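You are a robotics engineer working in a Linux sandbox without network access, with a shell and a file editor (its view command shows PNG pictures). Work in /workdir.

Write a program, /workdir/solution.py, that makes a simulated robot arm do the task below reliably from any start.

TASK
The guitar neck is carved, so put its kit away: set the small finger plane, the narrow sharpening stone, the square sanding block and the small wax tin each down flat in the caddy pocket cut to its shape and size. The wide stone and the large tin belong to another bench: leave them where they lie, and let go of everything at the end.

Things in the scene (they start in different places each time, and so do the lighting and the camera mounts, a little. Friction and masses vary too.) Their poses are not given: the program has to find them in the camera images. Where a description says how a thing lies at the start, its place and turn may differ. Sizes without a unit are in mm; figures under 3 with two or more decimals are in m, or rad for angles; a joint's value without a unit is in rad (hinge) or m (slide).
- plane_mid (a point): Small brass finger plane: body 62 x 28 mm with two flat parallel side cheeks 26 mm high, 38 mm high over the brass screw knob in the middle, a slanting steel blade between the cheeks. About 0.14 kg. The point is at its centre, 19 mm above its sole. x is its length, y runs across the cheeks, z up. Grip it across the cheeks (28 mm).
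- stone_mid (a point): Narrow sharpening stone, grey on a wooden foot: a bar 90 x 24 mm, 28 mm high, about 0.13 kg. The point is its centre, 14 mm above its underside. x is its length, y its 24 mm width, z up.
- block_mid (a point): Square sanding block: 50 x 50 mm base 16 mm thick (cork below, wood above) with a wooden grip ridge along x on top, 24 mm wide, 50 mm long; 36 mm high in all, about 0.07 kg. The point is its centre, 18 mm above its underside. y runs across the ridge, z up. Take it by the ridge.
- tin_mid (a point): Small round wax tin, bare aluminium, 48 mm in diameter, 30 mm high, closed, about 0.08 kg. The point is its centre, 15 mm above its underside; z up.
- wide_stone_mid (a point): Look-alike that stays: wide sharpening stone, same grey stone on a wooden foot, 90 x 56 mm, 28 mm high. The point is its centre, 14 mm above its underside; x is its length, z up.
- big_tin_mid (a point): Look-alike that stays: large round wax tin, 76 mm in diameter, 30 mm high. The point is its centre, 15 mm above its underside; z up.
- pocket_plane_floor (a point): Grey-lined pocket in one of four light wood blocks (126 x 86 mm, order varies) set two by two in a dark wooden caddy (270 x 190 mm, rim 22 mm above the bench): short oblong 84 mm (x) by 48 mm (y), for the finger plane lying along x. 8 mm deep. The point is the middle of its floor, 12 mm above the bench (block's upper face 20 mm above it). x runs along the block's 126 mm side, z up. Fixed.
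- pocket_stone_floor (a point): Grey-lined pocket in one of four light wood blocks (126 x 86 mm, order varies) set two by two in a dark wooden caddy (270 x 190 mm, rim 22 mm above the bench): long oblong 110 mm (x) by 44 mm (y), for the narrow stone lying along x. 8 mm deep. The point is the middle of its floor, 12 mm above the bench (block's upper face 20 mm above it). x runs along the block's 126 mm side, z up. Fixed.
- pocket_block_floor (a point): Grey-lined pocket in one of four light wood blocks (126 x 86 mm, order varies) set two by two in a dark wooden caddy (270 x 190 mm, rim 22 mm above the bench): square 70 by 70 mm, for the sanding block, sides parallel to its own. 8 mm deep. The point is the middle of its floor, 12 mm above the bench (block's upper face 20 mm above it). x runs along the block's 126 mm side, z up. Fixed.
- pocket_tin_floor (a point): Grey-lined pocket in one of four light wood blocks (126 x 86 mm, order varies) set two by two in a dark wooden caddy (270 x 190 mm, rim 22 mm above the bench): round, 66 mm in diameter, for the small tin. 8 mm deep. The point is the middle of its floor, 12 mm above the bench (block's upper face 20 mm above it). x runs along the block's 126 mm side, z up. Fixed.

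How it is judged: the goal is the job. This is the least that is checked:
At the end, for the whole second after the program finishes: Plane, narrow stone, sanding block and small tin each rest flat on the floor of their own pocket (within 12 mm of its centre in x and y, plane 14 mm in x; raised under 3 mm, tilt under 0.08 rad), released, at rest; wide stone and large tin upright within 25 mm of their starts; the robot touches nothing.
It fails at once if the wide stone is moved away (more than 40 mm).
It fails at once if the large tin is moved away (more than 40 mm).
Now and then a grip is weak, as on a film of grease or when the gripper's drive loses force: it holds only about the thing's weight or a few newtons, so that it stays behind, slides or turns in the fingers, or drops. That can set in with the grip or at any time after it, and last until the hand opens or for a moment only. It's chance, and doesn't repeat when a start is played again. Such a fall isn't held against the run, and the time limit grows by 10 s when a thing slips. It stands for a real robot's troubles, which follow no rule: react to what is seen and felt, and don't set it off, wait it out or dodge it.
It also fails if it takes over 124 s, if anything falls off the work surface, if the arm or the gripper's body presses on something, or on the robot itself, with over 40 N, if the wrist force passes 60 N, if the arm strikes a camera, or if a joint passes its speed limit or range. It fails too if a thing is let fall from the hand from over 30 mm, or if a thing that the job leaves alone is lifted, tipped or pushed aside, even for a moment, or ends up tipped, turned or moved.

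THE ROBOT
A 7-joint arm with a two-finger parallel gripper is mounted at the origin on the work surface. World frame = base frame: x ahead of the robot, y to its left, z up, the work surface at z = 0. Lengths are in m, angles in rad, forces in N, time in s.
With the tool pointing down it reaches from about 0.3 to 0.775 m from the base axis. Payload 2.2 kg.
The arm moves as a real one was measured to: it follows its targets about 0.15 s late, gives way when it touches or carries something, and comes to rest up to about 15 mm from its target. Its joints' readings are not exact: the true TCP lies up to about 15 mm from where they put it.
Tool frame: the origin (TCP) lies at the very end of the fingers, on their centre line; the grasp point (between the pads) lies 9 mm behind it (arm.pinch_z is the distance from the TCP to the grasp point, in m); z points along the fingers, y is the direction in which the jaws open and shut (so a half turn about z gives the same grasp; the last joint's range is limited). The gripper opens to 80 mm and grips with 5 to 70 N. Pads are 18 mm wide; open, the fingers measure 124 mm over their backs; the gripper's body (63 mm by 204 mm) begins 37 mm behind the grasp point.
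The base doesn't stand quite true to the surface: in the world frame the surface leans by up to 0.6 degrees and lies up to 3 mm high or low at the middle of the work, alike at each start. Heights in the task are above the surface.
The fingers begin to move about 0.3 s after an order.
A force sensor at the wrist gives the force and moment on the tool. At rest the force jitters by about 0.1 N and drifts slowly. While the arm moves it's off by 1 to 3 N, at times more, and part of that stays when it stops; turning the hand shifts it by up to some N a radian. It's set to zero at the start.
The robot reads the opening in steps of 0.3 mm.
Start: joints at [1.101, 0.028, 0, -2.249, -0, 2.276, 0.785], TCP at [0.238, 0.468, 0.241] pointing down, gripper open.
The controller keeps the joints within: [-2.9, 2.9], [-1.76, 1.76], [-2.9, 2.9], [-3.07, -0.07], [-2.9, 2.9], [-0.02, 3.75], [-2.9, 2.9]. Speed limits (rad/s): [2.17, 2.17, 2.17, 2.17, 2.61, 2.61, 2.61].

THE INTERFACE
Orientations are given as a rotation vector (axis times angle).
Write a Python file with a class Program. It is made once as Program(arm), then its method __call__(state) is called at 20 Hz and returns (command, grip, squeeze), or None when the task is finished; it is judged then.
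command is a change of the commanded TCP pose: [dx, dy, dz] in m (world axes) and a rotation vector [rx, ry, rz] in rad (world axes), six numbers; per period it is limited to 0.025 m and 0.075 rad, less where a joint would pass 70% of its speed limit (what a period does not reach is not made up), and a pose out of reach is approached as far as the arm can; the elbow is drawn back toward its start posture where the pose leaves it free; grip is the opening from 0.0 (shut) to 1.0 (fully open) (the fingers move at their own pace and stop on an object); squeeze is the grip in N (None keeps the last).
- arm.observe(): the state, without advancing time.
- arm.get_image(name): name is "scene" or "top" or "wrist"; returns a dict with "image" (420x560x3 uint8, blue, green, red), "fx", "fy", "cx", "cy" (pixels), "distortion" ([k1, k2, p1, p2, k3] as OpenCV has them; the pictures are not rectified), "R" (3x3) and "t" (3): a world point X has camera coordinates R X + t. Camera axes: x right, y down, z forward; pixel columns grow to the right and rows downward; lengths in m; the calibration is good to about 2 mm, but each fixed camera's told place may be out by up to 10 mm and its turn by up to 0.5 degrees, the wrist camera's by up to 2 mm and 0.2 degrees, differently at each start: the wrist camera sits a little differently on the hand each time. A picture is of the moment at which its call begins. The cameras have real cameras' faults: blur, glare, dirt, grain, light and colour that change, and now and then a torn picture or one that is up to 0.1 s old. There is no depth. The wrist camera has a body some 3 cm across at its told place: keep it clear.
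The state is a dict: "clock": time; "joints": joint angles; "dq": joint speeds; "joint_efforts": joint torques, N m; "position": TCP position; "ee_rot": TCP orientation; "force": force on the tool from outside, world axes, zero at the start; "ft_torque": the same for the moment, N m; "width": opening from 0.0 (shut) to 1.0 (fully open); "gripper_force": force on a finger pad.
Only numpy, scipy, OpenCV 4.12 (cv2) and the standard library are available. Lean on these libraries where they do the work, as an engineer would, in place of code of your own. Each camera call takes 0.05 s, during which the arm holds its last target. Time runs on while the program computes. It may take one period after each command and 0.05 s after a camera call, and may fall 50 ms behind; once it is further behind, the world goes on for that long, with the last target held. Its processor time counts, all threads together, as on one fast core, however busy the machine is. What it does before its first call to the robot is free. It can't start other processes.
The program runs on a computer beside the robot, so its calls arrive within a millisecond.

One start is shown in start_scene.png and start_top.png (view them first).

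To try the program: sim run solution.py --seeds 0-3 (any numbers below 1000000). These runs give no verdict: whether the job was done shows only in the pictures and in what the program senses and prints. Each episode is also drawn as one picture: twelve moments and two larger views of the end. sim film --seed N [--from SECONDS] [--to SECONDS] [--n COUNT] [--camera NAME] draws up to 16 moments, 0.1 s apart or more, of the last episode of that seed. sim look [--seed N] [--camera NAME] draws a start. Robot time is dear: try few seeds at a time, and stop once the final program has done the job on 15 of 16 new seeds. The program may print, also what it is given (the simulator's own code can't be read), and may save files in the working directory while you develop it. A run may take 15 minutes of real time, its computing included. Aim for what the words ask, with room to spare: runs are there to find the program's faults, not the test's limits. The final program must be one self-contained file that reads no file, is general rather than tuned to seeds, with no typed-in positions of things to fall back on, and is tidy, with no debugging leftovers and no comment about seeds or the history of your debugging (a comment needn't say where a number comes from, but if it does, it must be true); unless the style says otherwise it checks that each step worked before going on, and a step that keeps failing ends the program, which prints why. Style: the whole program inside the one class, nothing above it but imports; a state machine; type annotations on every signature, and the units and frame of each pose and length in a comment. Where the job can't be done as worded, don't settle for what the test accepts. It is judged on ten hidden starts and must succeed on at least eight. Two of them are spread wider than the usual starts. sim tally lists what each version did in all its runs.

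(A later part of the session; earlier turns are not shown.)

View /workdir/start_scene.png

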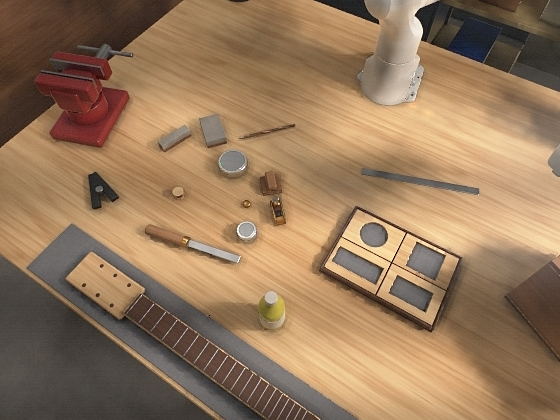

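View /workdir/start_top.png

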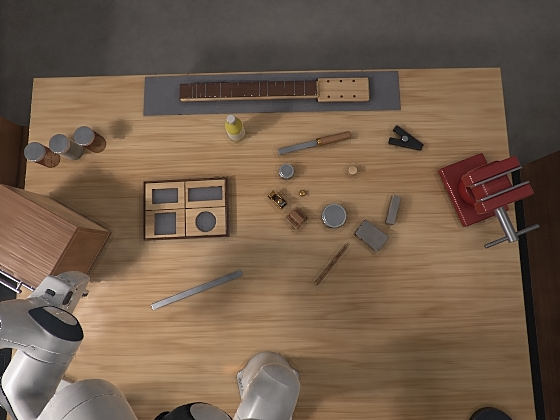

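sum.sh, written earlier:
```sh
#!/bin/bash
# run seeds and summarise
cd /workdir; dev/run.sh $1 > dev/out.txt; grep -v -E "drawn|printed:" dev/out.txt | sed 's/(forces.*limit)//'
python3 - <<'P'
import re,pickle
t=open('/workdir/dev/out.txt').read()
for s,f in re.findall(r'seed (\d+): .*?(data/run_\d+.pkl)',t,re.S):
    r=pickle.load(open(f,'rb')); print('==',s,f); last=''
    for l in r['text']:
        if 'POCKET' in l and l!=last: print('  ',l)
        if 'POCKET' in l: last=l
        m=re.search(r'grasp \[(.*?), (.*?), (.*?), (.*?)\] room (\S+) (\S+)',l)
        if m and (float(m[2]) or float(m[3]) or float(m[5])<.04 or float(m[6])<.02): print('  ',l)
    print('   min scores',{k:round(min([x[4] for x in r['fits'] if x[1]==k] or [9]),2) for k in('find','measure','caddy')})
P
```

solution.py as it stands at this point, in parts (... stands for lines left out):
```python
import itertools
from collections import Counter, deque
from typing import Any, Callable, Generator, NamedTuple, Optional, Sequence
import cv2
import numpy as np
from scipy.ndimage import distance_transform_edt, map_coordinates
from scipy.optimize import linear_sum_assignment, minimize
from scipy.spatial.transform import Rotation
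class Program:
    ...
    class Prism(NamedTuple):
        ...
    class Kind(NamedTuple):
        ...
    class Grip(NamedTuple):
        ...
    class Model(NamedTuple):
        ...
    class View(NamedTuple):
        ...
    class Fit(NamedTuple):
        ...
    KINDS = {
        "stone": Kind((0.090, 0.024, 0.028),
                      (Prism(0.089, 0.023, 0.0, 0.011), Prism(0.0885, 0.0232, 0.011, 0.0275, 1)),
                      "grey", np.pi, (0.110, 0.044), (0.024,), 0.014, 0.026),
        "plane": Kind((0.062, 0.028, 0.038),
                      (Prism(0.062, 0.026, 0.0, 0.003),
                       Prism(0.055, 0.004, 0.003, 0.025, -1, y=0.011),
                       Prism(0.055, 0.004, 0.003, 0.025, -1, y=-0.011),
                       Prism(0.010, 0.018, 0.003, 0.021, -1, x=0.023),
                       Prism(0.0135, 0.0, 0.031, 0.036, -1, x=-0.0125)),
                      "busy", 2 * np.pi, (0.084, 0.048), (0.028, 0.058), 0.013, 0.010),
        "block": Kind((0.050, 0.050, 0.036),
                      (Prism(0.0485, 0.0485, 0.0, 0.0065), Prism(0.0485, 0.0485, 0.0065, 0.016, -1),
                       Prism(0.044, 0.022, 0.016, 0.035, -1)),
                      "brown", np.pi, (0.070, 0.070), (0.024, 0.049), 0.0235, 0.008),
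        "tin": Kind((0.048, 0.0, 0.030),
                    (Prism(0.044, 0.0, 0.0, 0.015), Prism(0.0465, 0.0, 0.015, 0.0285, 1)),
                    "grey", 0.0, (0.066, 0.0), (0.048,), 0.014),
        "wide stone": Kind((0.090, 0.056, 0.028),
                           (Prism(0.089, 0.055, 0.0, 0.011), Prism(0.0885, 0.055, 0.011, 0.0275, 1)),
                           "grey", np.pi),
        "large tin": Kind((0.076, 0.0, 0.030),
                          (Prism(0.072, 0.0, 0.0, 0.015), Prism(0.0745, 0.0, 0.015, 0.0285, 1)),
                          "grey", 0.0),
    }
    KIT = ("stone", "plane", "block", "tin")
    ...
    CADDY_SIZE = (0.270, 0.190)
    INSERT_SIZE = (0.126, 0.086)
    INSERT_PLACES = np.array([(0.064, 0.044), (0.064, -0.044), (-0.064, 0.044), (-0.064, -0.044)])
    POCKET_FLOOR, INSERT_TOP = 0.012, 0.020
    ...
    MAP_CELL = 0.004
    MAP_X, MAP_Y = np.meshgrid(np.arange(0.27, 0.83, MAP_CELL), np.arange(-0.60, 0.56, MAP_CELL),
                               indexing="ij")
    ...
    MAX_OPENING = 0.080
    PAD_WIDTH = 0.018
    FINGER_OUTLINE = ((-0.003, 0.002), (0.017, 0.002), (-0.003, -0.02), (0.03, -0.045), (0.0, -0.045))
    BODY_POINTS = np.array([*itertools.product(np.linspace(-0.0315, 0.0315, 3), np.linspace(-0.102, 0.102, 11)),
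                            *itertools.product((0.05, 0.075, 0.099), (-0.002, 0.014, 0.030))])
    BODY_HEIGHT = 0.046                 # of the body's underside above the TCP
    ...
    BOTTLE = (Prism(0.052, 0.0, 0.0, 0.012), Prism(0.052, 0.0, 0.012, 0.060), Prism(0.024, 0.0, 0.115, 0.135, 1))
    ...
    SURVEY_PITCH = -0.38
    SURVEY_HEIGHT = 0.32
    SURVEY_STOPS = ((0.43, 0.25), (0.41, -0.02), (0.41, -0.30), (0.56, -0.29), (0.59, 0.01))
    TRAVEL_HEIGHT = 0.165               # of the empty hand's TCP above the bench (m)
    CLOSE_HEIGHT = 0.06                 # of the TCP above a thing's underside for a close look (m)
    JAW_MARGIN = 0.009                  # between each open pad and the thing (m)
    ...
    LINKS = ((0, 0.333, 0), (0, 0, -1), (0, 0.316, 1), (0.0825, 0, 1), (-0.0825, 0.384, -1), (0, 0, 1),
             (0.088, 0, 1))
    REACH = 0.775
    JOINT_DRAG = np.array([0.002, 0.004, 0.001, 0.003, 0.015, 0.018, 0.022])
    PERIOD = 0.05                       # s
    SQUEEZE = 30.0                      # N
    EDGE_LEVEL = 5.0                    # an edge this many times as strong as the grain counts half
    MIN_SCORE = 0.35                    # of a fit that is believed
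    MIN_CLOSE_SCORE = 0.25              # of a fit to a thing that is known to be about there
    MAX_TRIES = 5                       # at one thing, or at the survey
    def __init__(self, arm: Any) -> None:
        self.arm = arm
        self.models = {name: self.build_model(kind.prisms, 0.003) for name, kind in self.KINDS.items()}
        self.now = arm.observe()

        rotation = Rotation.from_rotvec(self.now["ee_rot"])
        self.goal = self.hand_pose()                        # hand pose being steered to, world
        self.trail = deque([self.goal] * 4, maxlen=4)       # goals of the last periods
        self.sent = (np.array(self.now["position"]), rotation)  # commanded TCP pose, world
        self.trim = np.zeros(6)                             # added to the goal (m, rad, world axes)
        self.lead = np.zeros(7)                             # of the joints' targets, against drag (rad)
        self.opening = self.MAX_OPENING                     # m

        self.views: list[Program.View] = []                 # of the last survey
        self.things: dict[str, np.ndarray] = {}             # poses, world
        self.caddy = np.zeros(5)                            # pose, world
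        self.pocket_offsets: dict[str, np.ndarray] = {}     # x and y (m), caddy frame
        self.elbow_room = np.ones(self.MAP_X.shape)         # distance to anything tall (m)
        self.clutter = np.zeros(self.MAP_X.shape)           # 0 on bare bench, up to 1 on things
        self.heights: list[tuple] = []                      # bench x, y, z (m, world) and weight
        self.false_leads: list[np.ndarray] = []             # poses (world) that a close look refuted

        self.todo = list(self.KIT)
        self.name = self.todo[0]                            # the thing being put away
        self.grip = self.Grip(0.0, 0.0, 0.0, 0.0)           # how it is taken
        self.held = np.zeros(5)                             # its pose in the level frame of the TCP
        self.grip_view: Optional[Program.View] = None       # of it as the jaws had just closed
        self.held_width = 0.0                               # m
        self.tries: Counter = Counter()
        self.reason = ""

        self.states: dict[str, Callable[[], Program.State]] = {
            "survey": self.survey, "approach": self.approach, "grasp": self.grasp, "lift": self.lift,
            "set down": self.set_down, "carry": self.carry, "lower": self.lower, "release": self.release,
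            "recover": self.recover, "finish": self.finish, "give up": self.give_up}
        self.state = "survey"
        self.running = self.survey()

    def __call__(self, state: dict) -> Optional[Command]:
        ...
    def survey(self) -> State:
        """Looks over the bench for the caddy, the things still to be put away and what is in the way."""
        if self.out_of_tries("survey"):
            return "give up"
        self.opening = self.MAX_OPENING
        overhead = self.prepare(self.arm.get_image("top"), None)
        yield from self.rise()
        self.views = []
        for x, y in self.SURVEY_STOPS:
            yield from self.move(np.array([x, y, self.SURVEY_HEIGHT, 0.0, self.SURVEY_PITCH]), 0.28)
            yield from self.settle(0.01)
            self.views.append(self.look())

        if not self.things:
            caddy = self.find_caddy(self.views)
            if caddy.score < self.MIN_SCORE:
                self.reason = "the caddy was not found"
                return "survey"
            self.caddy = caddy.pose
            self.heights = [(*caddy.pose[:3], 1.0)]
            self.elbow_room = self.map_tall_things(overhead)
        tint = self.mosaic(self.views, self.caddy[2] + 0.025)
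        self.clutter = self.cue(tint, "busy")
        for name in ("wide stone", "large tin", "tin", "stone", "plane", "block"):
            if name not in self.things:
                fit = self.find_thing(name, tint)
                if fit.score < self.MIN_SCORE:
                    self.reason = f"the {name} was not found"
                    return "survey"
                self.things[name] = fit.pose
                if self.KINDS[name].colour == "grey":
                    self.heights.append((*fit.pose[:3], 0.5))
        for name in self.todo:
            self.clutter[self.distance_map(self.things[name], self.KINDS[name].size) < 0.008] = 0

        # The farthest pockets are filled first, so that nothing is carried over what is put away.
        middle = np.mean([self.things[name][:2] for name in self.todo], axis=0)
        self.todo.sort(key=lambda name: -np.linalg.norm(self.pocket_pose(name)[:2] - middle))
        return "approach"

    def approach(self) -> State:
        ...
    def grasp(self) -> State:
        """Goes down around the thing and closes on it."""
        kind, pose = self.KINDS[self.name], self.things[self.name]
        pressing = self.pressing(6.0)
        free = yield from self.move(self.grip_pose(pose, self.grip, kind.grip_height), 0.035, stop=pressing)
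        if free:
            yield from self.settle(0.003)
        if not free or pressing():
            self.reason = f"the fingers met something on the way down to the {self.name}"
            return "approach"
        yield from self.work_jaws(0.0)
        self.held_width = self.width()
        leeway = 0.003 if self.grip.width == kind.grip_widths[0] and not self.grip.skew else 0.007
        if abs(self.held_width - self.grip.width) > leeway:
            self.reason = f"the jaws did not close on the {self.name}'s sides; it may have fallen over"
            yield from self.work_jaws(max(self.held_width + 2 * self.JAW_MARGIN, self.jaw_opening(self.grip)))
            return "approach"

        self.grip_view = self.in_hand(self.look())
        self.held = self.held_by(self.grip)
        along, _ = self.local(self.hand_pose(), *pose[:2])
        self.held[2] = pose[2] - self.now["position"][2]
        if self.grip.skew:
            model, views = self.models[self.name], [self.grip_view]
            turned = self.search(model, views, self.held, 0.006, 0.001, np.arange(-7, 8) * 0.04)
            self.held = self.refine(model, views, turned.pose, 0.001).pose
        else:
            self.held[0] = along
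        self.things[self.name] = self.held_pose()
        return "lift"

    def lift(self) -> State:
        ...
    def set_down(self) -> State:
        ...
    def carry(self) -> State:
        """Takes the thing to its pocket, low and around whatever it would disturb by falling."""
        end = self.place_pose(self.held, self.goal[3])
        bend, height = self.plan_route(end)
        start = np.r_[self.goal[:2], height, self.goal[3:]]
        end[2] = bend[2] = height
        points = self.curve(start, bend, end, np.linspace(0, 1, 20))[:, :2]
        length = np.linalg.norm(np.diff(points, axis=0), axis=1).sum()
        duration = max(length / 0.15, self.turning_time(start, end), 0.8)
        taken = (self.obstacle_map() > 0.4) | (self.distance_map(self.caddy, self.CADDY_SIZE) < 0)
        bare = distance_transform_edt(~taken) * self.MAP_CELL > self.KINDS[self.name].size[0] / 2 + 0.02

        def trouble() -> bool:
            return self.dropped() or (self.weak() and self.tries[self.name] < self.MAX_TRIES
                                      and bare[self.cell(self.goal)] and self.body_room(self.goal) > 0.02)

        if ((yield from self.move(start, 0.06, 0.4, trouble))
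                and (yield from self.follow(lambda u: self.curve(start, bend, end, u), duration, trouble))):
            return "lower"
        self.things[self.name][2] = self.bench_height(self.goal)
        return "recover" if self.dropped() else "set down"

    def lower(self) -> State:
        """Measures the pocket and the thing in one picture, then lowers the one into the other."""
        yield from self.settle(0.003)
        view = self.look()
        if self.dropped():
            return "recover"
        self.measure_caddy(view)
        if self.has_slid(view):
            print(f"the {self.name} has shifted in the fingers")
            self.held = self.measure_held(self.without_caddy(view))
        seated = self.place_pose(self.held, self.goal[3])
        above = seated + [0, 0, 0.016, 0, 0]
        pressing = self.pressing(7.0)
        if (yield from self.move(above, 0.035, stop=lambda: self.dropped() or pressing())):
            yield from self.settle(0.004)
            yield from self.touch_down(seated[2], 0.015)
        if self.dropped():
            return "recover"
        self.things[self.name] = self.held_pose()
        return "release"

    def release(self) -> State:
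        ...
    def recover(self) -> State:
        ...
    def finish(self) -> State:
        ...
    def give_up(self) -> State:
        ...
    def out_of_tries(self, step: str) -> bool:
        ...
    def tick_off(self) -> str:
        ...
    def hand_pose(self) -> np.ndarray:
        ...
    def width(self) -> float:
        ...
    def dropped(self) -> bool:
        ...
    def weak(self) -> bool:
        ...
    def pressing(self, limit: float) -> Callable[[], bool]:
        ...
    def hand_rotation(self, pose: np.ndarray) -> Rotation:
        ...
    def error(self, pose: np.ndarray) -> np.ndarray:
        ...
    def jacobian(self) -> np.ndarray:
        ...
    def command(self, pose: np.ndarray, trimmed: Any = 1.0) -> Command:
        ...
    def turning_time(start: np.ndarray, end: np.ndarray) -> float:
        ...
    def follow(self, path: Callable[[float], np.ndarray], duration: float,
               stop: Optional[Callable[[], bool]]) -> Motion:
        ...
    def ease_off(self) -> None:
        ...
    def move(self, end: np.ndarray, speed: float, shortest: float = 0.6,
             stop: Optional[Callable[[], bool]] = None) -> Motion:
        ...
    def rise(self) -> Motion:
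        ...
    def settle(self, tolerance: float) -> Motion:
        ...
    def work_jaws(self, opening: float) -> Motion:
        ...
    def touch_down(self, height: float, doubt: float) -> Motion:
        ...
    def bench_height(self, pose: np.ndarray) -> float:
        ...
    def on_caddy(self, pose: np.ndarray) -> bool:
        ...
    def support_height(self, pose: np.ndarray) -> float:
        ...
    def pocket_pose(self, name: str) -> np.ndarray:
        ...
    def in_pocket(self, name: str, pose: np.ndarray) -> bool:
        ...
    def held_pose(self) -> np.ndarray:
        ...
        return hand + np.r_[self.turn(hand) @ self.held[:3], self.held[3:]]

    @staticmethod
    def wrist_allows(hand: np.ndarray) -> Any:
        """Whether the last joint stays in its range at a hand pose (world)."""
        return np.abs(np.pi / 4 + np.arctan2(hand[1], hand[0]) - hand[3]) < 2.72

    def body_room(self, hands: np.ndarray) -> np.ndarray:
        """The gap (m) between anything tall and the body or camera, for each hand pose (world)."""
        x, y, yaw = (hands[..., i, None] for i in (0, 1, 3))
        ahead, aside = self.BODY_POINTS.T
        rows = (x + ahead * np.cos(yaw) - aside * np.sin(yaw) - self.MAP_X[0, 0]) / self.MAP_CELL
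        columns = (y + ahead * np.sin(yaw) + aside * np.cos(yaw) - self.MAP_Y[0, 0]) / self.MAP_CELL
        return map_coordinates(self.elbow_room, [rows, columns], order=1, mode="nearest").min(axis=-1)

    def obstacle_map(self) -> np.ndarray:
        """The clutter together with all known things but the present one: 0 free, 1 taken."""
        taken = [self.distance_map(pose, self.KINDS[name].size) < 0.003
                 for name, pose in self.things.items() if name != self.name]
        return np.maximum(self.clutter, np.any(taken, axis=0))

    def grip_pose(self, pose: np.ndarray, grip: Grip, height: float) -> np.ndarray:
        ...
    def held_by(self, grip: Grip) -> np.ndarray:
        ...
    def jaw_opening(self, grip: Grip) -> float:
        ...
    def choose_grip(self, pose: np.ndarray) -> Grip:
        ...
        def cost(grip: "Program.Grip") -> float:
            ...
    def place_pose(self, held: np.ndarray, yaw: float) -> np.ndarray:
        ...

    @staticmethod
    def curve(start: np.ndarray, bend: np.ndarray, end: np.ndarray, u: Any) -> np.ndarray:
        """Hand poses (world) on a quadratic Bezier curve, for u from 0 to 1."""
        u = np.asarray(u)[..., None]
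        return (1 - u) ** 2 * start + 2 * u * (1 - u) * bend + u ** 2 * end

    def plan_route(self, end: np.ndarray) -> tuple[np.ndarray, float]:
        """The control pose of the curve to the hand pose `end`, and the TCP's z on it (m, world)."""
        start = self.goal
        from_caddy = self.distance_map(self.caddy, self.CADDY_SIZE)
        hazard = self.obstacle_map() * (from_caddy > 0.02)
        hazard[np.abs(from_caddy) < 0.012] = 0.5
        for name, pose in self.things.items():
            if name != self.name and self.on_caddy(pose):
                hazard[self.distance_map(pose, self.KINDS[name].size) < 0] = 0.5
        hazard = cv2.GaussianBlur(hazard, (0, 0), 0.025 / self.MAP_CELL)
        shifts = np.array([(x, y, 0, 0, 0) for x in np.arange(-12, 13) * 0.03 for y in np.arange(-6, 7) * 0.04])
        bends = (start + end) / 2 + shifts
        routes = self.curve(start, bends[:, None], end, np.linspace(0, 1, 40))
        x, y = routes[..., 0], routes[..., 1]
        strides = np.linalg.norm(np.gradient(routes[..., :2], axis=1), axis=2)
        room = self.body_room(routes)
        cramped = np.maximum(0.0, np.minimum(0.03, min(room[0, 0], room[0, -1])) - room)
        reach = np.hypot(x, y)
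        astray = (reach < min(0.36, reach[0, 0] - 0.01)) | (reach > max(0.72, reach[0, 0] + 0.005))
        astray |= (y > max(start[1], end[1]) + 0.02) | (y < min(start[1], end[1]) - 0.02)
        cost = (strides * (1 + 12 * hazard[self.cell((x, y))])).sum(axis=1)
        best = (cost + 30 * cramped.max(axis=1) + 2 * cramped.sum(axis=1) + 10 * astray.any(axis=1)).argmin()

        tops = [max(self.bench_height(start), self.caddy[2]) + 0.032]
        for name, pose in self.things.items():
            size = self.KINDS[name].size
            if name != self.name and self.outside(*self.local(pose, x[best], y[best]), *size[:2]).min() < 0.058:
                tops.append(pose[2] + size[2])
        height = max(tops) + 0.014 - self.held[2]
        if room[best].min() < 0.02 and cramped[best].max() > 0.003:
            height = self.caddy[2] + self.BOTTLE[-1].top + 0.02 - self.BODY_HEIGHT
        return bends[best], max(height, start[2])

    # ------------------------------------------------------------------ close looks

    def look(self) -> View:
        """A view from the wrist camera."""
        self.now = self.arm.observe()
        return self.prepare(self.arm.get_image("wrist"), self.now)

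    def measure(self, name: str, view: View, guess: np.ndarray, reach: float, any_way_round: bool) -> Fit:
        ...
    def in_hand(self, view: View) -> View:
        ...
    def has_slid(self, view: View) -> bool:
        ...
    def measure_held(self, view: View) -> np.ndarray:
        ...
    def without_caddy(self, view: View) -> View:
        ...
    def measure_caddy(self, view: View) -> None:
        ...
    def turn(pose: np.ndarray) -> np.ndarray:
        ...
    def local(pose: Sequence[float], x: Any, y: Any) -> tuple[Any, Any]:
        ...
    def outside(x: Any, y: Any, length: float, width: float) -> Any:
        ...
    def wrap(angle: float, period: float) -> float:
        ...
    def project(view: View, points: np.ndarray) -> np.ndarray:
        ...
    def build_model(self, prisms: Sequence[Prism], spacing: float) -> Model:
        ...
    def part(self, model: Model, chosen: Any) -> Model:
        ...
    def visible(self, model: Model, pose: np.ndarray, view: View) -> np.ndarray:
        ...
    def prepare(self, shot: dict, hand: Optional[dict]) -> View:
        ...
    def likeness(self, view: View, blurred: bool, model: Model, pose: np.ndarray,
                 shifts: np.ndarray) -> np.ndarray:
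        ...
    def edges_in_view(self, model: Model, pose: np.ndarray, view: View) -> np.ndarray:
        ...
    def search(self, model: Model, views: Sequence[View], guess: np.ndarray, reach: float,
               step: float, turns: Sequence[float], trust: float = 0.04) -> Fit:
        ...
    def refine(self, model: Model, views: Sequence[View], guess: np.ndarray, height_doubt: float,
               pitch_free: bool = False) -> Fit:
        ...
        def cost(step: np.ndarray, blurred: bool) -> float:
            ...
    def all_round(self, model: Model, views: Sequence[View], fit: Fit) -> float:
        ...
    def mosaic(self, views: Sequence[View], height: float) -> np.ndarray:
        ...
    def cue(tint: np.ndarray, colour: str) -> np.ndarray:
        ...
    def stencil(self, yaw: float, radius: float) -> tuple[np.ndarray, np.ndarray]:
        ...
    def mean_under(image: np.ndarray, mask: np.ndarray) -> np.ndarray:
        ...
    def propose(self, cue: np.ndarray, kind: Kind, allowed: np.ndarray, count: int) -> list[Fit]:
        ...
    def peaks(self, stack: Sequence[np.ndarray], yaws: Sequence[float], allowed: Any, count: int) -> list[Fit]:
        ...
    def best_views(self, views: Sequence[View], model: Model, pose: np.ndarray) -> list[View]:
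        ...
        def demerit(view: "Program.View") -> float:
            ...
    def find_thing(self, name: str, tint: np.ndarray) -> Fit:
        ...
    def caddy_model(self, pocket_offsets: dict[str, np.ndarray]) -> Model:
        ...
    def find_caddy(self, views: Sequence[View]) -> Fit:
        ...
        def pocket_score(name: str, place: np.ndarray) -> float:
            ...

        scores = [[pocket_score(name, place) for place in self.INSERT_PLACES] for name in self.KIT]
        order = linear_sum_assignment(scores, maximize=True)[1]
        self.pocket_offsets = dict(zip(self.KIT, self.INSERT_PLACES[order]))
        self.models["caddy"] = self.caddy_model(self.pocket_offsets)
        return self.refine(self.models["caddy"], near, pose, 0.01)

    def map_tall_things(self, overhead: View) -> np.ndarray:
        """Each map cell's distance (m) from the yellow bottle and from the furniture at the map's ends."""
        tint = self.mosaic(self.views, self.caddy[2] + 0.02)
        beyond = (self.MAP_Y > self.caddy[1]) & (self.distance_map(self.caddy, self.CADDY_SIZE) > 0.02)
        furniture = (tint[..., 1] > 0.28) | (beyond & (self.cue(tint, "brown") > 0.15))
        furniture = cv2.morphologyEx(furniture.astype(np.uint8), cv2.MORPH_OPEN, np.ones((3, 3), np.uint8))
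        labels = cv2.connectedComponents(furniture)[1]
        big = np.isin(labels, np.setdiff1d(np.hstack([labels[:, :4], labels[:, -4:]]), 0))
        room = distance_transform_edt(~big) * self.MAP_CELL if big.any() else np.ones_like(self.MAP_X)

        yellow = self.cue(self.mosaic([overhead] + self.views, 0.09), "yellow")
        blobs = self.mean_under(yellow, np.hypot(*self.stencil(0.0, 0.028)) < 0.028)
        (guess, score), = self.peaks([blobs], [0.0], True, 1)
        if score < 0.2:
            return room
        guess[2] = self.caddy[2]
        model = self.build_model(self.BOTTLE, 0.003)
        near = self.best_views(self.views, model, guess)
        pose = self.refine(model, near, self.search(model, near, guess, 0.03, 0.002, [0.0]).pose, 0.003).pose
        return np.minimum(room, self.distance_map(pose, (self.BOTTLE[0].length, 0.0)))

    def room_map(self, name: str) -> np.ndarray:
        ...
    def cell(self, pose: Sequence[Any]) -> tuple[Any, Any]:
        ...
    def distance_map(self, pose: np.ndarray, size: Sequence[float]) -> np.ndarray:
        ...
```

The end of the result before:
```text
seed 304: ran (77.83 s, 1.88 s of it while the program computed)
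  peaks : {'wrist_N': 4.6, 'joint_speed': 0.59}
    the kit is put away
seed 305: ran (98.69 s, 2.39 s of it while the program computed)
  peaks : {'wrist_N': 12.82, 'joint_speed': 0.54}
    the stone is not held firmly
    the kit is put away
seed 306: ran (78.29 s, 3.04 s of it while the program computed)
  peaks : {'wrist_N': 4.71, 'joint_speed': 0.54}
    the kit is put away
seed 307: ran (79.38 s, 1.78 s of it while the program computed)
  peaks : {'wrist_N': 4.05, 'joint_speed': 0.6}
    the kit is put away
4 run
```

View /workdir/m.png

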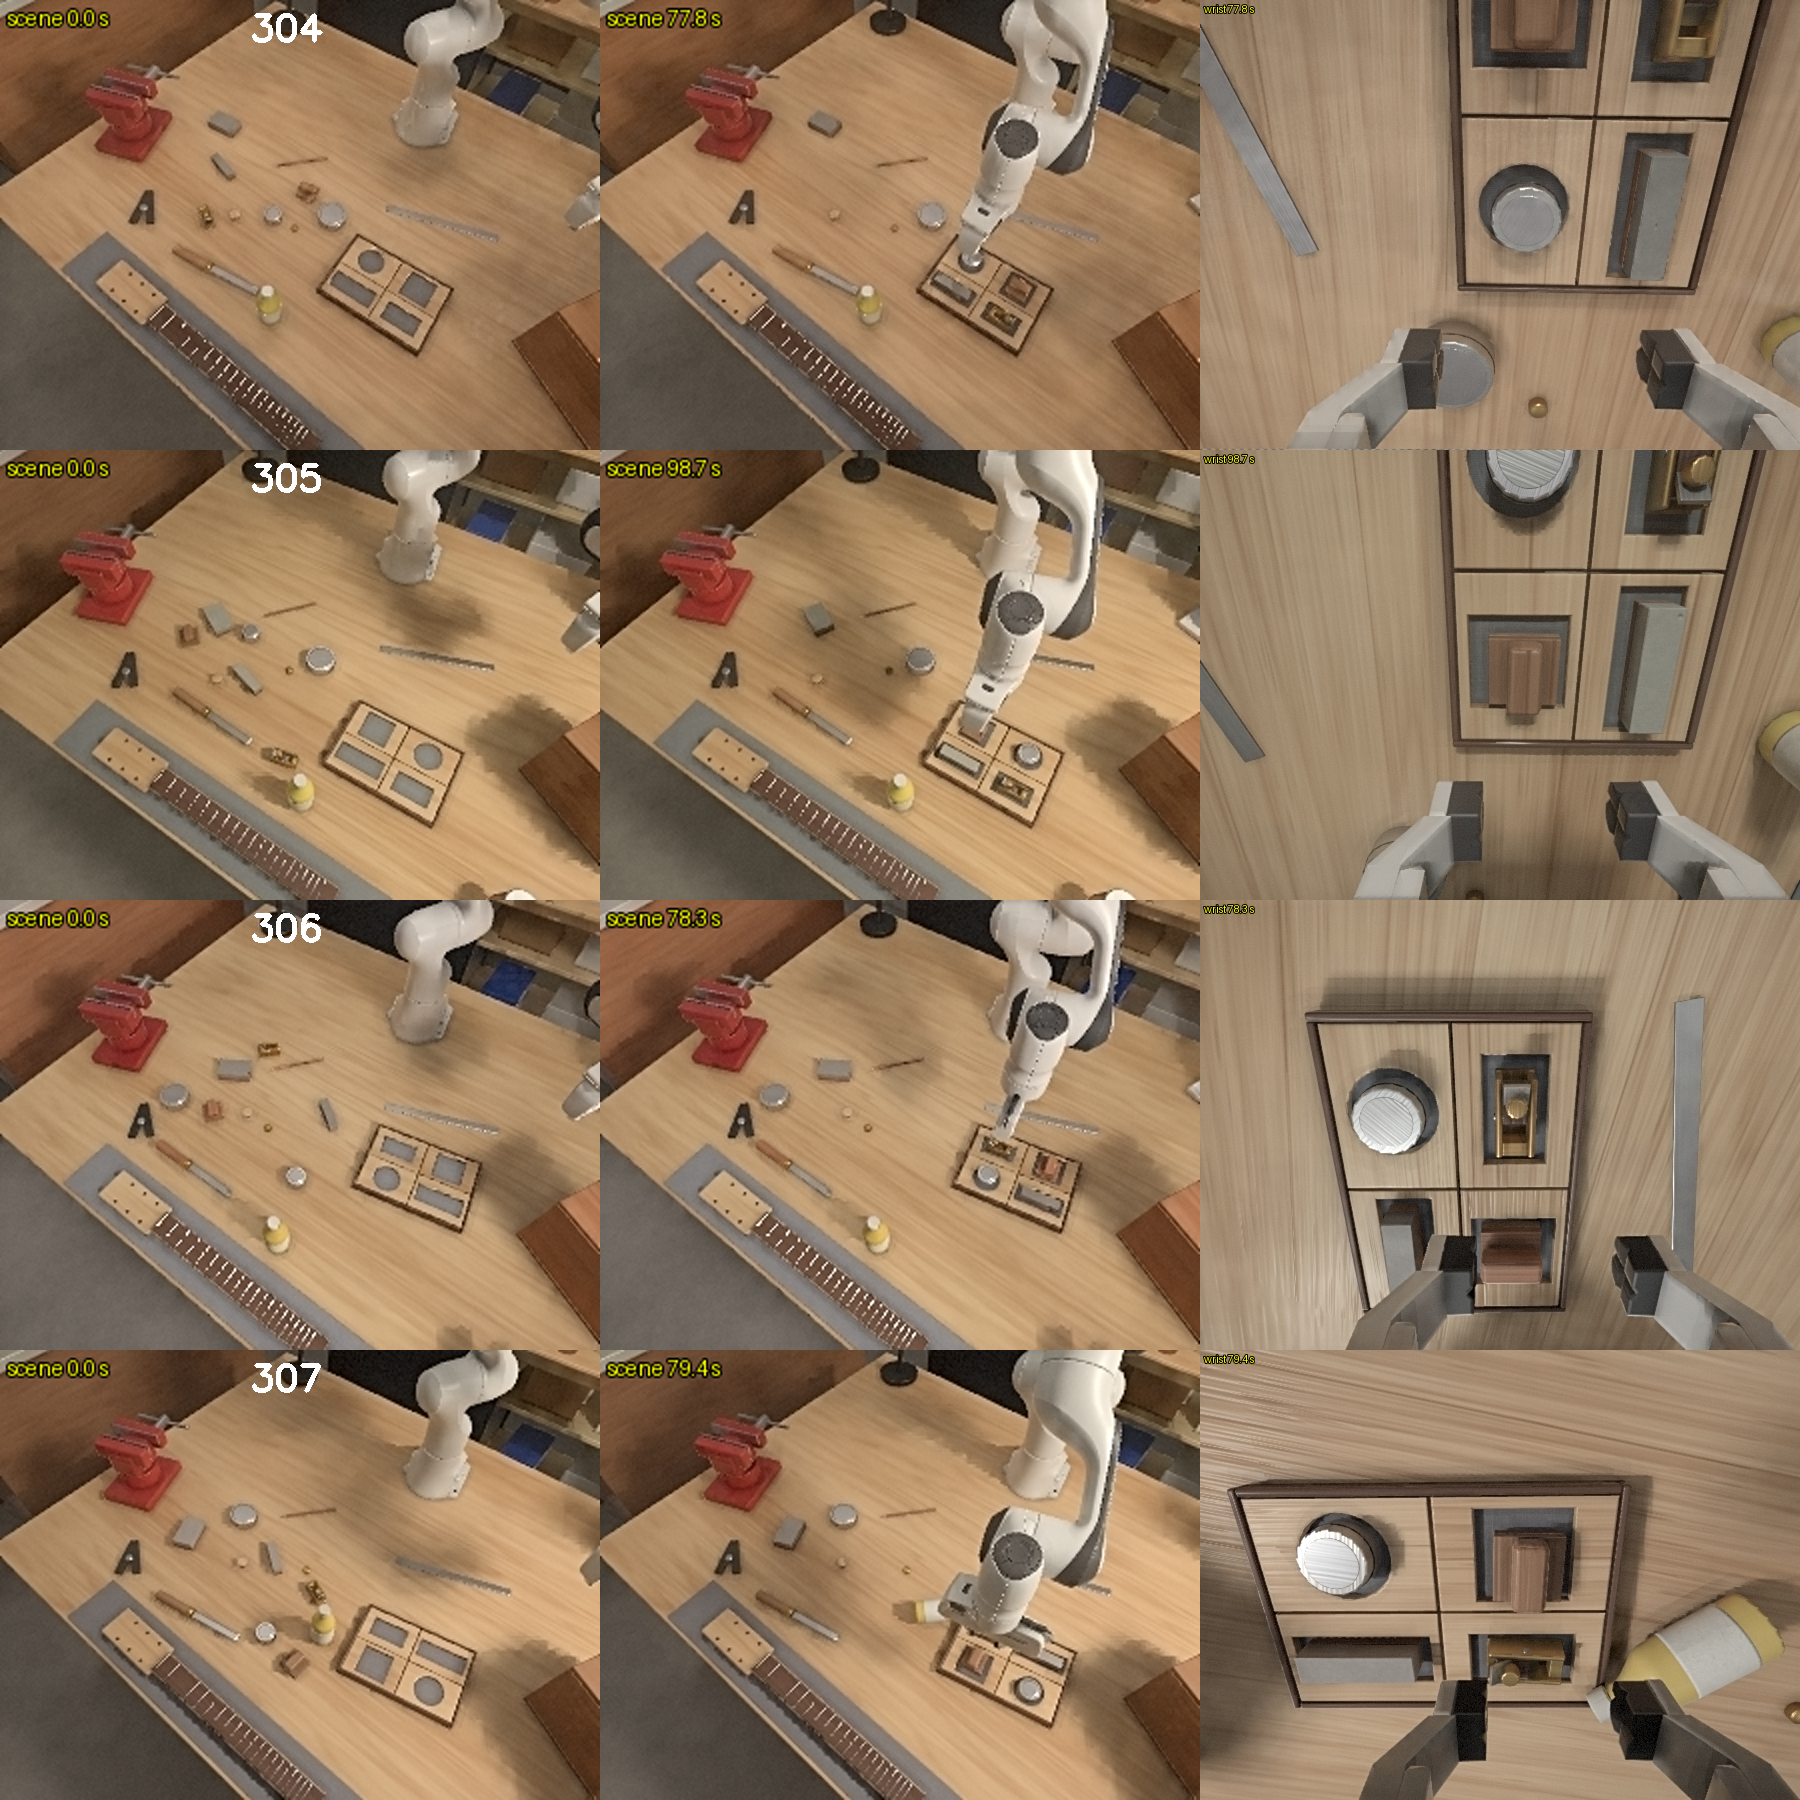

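```bash
cd /workdir && grep 307 dev/val.txt; cp $(grep '307 drawn' dev/val.txt | awk '{print $NF}') m.png
```

View /workdir/m.png

```text
seed 307: ran (79.38 s, 1.78 s of it while the program computed)
seed 307 drawn, picture: /workdir/pics/film_42_307.png
```

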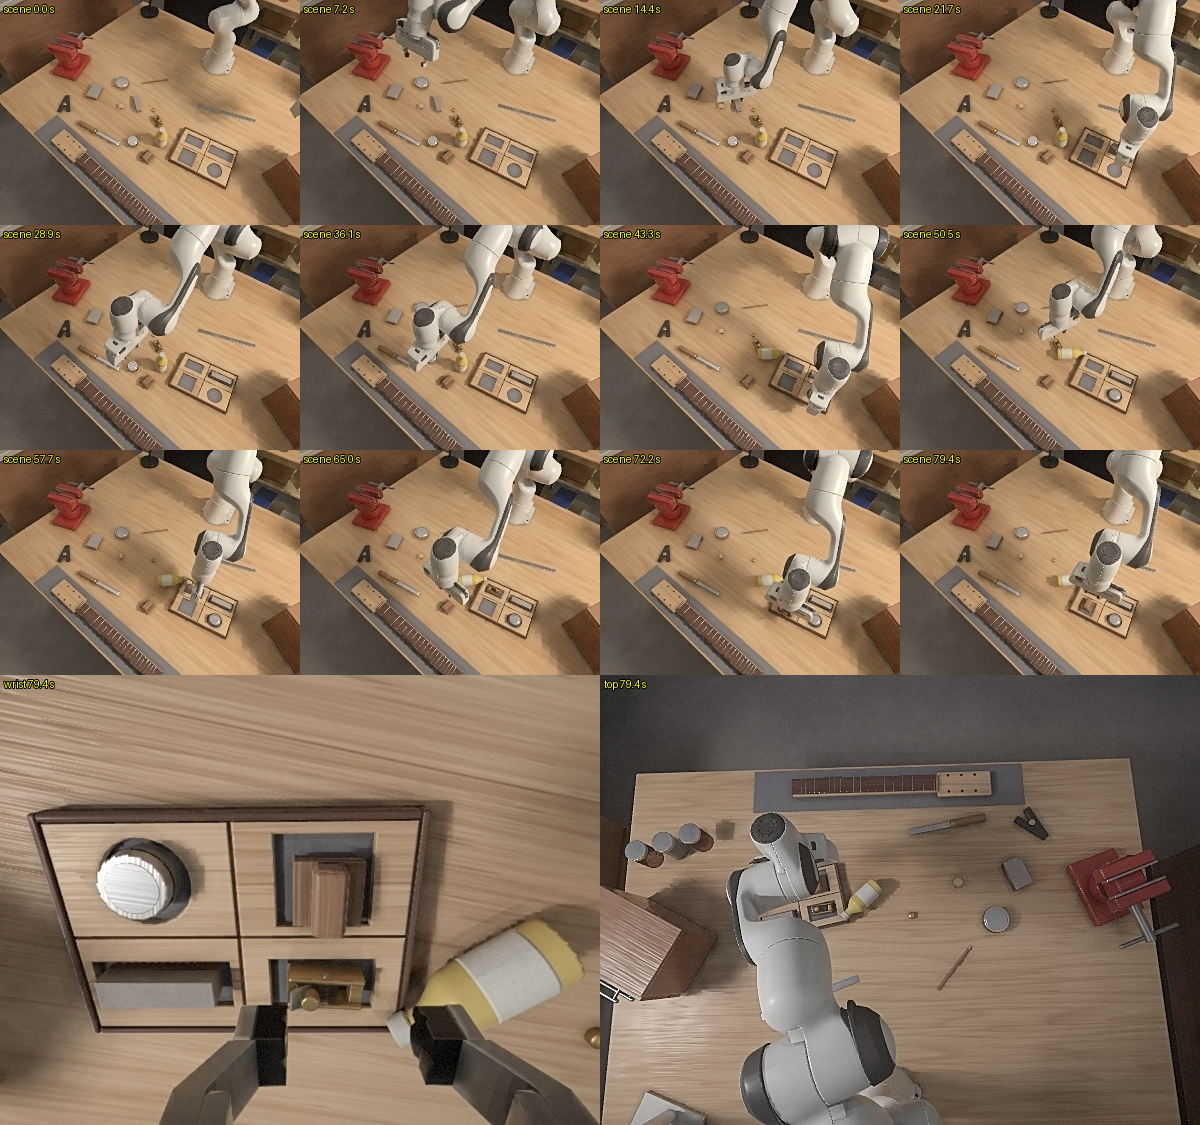

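```bash
cd /workdir && cp solution.py dev/v_300.py && python3 - <<'E'
exec(open('dev/ed.py').read())
between('''    def body_room(self''','''    def obstacle_map''','''    def clearance(self, hands: np.ndarray, points: np.ndarray, room: np.ndarray) -> np.ndarray:
        """The least of a distance map (m) under points (m, hand's level frame), at each hand pose (world)."""
        x, y, yaw = (hands[..., i, None] for i in (0, 1, 3))
        ahead, aside = points.T
        rows = (x + ahead * np.cos(yaw) - aside * np.sin(yaw) - self.MAP_X[0, 0]) / self.MAP_CELL
        columns = (y + ahead * np.sin(yaw) + aside * np.cos(yaw) - self.MAP_Y[0, 0]) / self.MAP_CELL
        return map_coordinates(room, [rows, columns], order=1, mode="nearest").min(axis=-1)

    def body_room(self, hands: np.ndarray) -> np.ndarray:
        """The gap (m) between anything tall and the body or camera, for each hand pose (world)."""
        return self.clearance(hands, self.BODY_POINTS, self.elbow_room)

''')
between('''    def plan_route(self''','''    # ------------------------------------------------------------------ close looks''','''    def hazard_map(self) -> np.ndarray:
        """How bad it would be, 0 to 1, for the held thing to fall at each map cell."""
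        from_caddy = self.distance_map(self.caddy, self.CADDY_SIZE)
        hazard = self.obstacle_map() * (from_caddy > 0.02)
        hazard[np.abs(from_caddy) < 0.012] = 0.5
        for name, pose in self.things.items():
            if name != self.name and self.on_caddy(pose):
                hazard[self.distance_map(pose, self.KINDS[name].size) < 0] = 0.5
        return cv2.GaussianBlur(hazard, (0, 0), 0.025 / self.MAP_CELL)

    def load_points(self) -> np.ndarray:
        """The x and y (m, hand's level frame) of points around the held thing and the fingers."""
        length, width, _ = self.KINDS[self.name].size
        thing = np.array([*itertools.product(np.linspace(-length, length, 5) / 2,
                                             np.linspace(-1, 1, 3) * (width or length) / 2, [0.0])])
        backs = itertools.product((-0.01, 0.01), np.array([-1, 1]) * (self.held_width / 2 + 0.025))
        return np.vstack([(thing @ self.turn(self.held).T + self.held[:3])[:, :2], *backs])

    def plan_route(self, end: np.ndarray) -> tuple[np.ndarray, float]:
        """The control pose of the curve to the hand pose `end`, and the TCP's z on it (m, world).

        The higher the route, the worse a slip. So it goes round the bottle if it can; failing that,
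        only the hand's body passes over the bottle, and as a last resort the load does too.
        """
        start = self.goal
        shifts = [(x, y, 0, 0, 0) for x in np.arange(-12, 13) * 0.03 for y in np.arange(-4, 5) * 0.06]
        bends = (start + end) / 2 + shifts
        routes = self.curve(start, bends[:, None], end, np.linspace(0, 1, 40))
        x, y = routes[..., 0], routes[..., 1]
        strides = np.linalg.norm(np.gradient(routes[..., :2], axis=1), axis=2)
        gone = np.cumsum(strides, axis=1) - strides[:, :1]
        reach = np.hypot(x, y)
        astray = (reach < min(0.36, reach[0, 0] - 0.01)) | (reach > max(0.74, reach[0, 0] + 0.005))
        astray |= (y > max(start[1], end[1]) + 0.02) | (y < min(start[1], end[1]) - 0.02)
        risk = 0.3 + (strides * (1 + 12 * self.hazard_map()[self.cell((x, y))])).sum(axis=1)

        def lack(points: np.ndarray, room: np.ndarray) -> np.ndarray:
            """How much (m) each route lacks of a safe gap, which may narrow only toward its ends."""
            gaps = self.clearance(routes, points, room)
            wanted = np.minimum(gaps[:, :1] + 0.15 * gone, gaps[:, -1:] + 0.15 * (gone[:, -1:] - gone))
            return (np.minimum(wanted, 0.03) - gaps).max(axis=1).clip(0.0)

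        load = lack(self.load_points(), self.bottle_room)
        lacks = np.array([load + lack(self.BODY_POINTS, self.bottle_room), load, np.zeros_like(load)])
        lacks += lack(self.BODY_POINTS, self.furniture_room)
        costs = np.outer([1, 2, 4], risk) + 1000 * lacks + 50 * astray.any(axis=1)
        level, best = np.unravel_index(costs.argmin(), costs.shape)

        tops = [max(self.bench_height(start), self.caddy[2]) + 0.032]
        for name, pose in self.things.items():
            size = self.KINDS[name].size
            if name != self.name and self.outside(*self.local(pose, x[best], y[best]), *size[:2]).min() < 0.058:
                tops.append(pose[2] + size[2])
        over = self.caddy[2] + self.BOTTLE[-1].top + 0.025
        height = (max(tops) + 0.014 - self.held[2], over - self.BODY_HEIGHT, over - self.held[2])[level]
        return bends[best], max(height, start[2])

''')
rep('''        if ((yield from self.move(start, 0.06, 0.4, trouble))
                and (yield from self.follow(lambda u: self.curve(start, bend, end, u), duration, trouble))):
            return "lower"
''','''        if ((yield from self.move(start, 0.06, 0.4, trouble))
                and (yield from self.follow(lambda u: self.curve(start, bend, end, u), duration, trouble))):
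            return "lower"
''')
rep('''        yield from self.settle(0.003)
        view = self.look()
''','''        height = self.caddy[2] + 0.05 - self.held[2]
        if self.goal[2] > height + 0.025:
            yield from self.settle(0.004)
            yield from self.move(np.r_[self.goal[:2], height, self.goal[3:]], 0.08, stop=self.dropped)
        yield from self.settle(0.003)
        view = self.look()
''')
rep('''        self.elbow_room = np.ones(self.MAP_X.shape)         # distance to anything tall (m)
''','''        self.bottle_room = np.ones(self.MAP_X.shape)        # distance to the bottle (m)
        self.furniture_room = np.ones(self.MAP_X.shape)     # distance to the vise and the chest (m)
        self.elbow_room = np.ones(self.MAP_X.shape)         # distance to the nearest of them (m)
''')
rep('''            self.elbow_room = self.map_tall_things(overhead)
''','''            self.bottle_room, self.furniture_room = self.map_bottle(overhead), self.map_furniture()
            self.elbow_room = np.minimum(self.bottle_room, self.furniture_room)
''')
rep('''    def map_tall_things(self, overhead: View) -> np.ndarray:
        """Each map cell's distance (m) from the yellow bottle and from the furniture at the map's ends."""''','''    def map_furniture(self) -> np.ndarray:
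        """Each map cell's distance (m) from the red and brown furniture at the map's ends."""''')
rep('''        room = distance_transform_edt(~big) * self.MAP_CELL if big.any() else np.ones_like(self.MAP_X)

''','''        return distance_transform_edt(~big) * self.MAP_CELL if big.any() else np.ones_like(self.MAP_X)

    def map_bottle(self, overhead: View) -> np.ndarray:
        """Each map cell's distance (m) from the yellow bottle."""
''')
rep('''            return room
        guess[2]''','''            return np.ones_like(self.MAP_X)
        guess[2]''')
rep("return np.minimum(room, self.distance_map(pose, (self.BOTTLE[0].length, 0.0)))","return self.distance_map(pose, (self.BOTTLE[0].length, 0.0))")
save()
E
cat >> dev/wrap.py <<'E'
    def plan_route(s,end):
        b,h=Base.plan_route(s,end); R=s.curve(s.goal,b,end,np.linspace(0,1,60))
        s.say(f'   ROUTE {s.name} h={h*1000:.0f} body {s.clearance(R,s.BODY_POINTS,s.bottle_room).min():.3f} load {s.clearance(R,s.load_points(),s.bottle_room).min():.3f} furn {s.clearance(R,s.BODY_POINTS,s.furniture_room).min():.3f} bottle {np.array([s.MAP_X.flat[s.bottle_room.argmin()],s.MAP_Y.flat[s.bottle_room.argmin()]])*1000}')
        return b,h
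E
sed -i "s/if 'POCKET' in l and l!=last/if ('POCKET' in l or 'ROUTE' in l) and l!=last/" dev/sum.sh
python3 - <<'E'
import pickle,numpy as np
from scipy.spatial.transform import Rotation as Ro
r=pickle.load(open('/workdir/data/run_1799223610144039777.pkl','rb'))
s=[s for s in r['shots'] if s['name']=='wrist'][-1]
print(Ro.from_rotvec(s['st']['ee_rot']).inv().apply(-np.array(s['R']).T@s['t']-s['st']['position']))
E
dev/sum.sh 307; cp $(grep '307 drawn' dev/out.txt | awk '{print $NF}') m.png
```

View /workdir/m.png

```text
[ 0.08323778 -0.01430495 -0.09050659]
seed 307: ran (81.3 s, 1.55 s of it while the program computed)
  peaks : {'wrist_N': 4.52, 'joint_speed': 0.6}
    the kit is put away
    data/run_1799223990537144944.pkl {'survey': 1, 'stone': 1, 'tin': 1, 'plane': 1, 'block': 1}
1 run
== 307 data/run_1799223990537144944.pkl
   16.9    ROUTE stone h=65 body 0.101 load 0.170 furn 0.090 bottle [622.  52.]
   26.7    POCKET stone True [ 0.7 -3.4  0.1] -0.3
   26.7    grasp [1.538, 0.0, 0.0, 0.048] room 0.031 0.101
   28.8    grasp [1.538, 0.0, 0.0, 0.048] room 0.031 0.101
   34.5    ROUTE tin h=122 body -0.022 load 0.034 furn 0.101 bottle [622.  52.]
   45.3    POCKET tin False [-4.8 -4.7 -0.6] -0.0
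   45.3    POCKET tin True [ 0.2 -2.5  4.7] -0.0
   55.5    ROUTE plane h=67 body 0.032 load 0.059 furn 0.280 bottle [622.  52.]
   63.5    POCKET plane True [ 1.  -0.5  0.4] 0.6
   63.5    grasp [-3.142, 0.0, 0.0, 0.024] room 0.037 0.013
   65.7    grasp [-3.142, 0.0, 0.0, 0.024] room 0.046 0.013
   70.8    ROUTE block h=119 body -0.017 load 0.038 furn 0.222 bottle [622.  52.]
   79.9    POCKET block True [-3.2  1.   0.4] -1.0
   min scores {'find': 0.64, 'measure': 0.46, 'caddy': 0.58}
```

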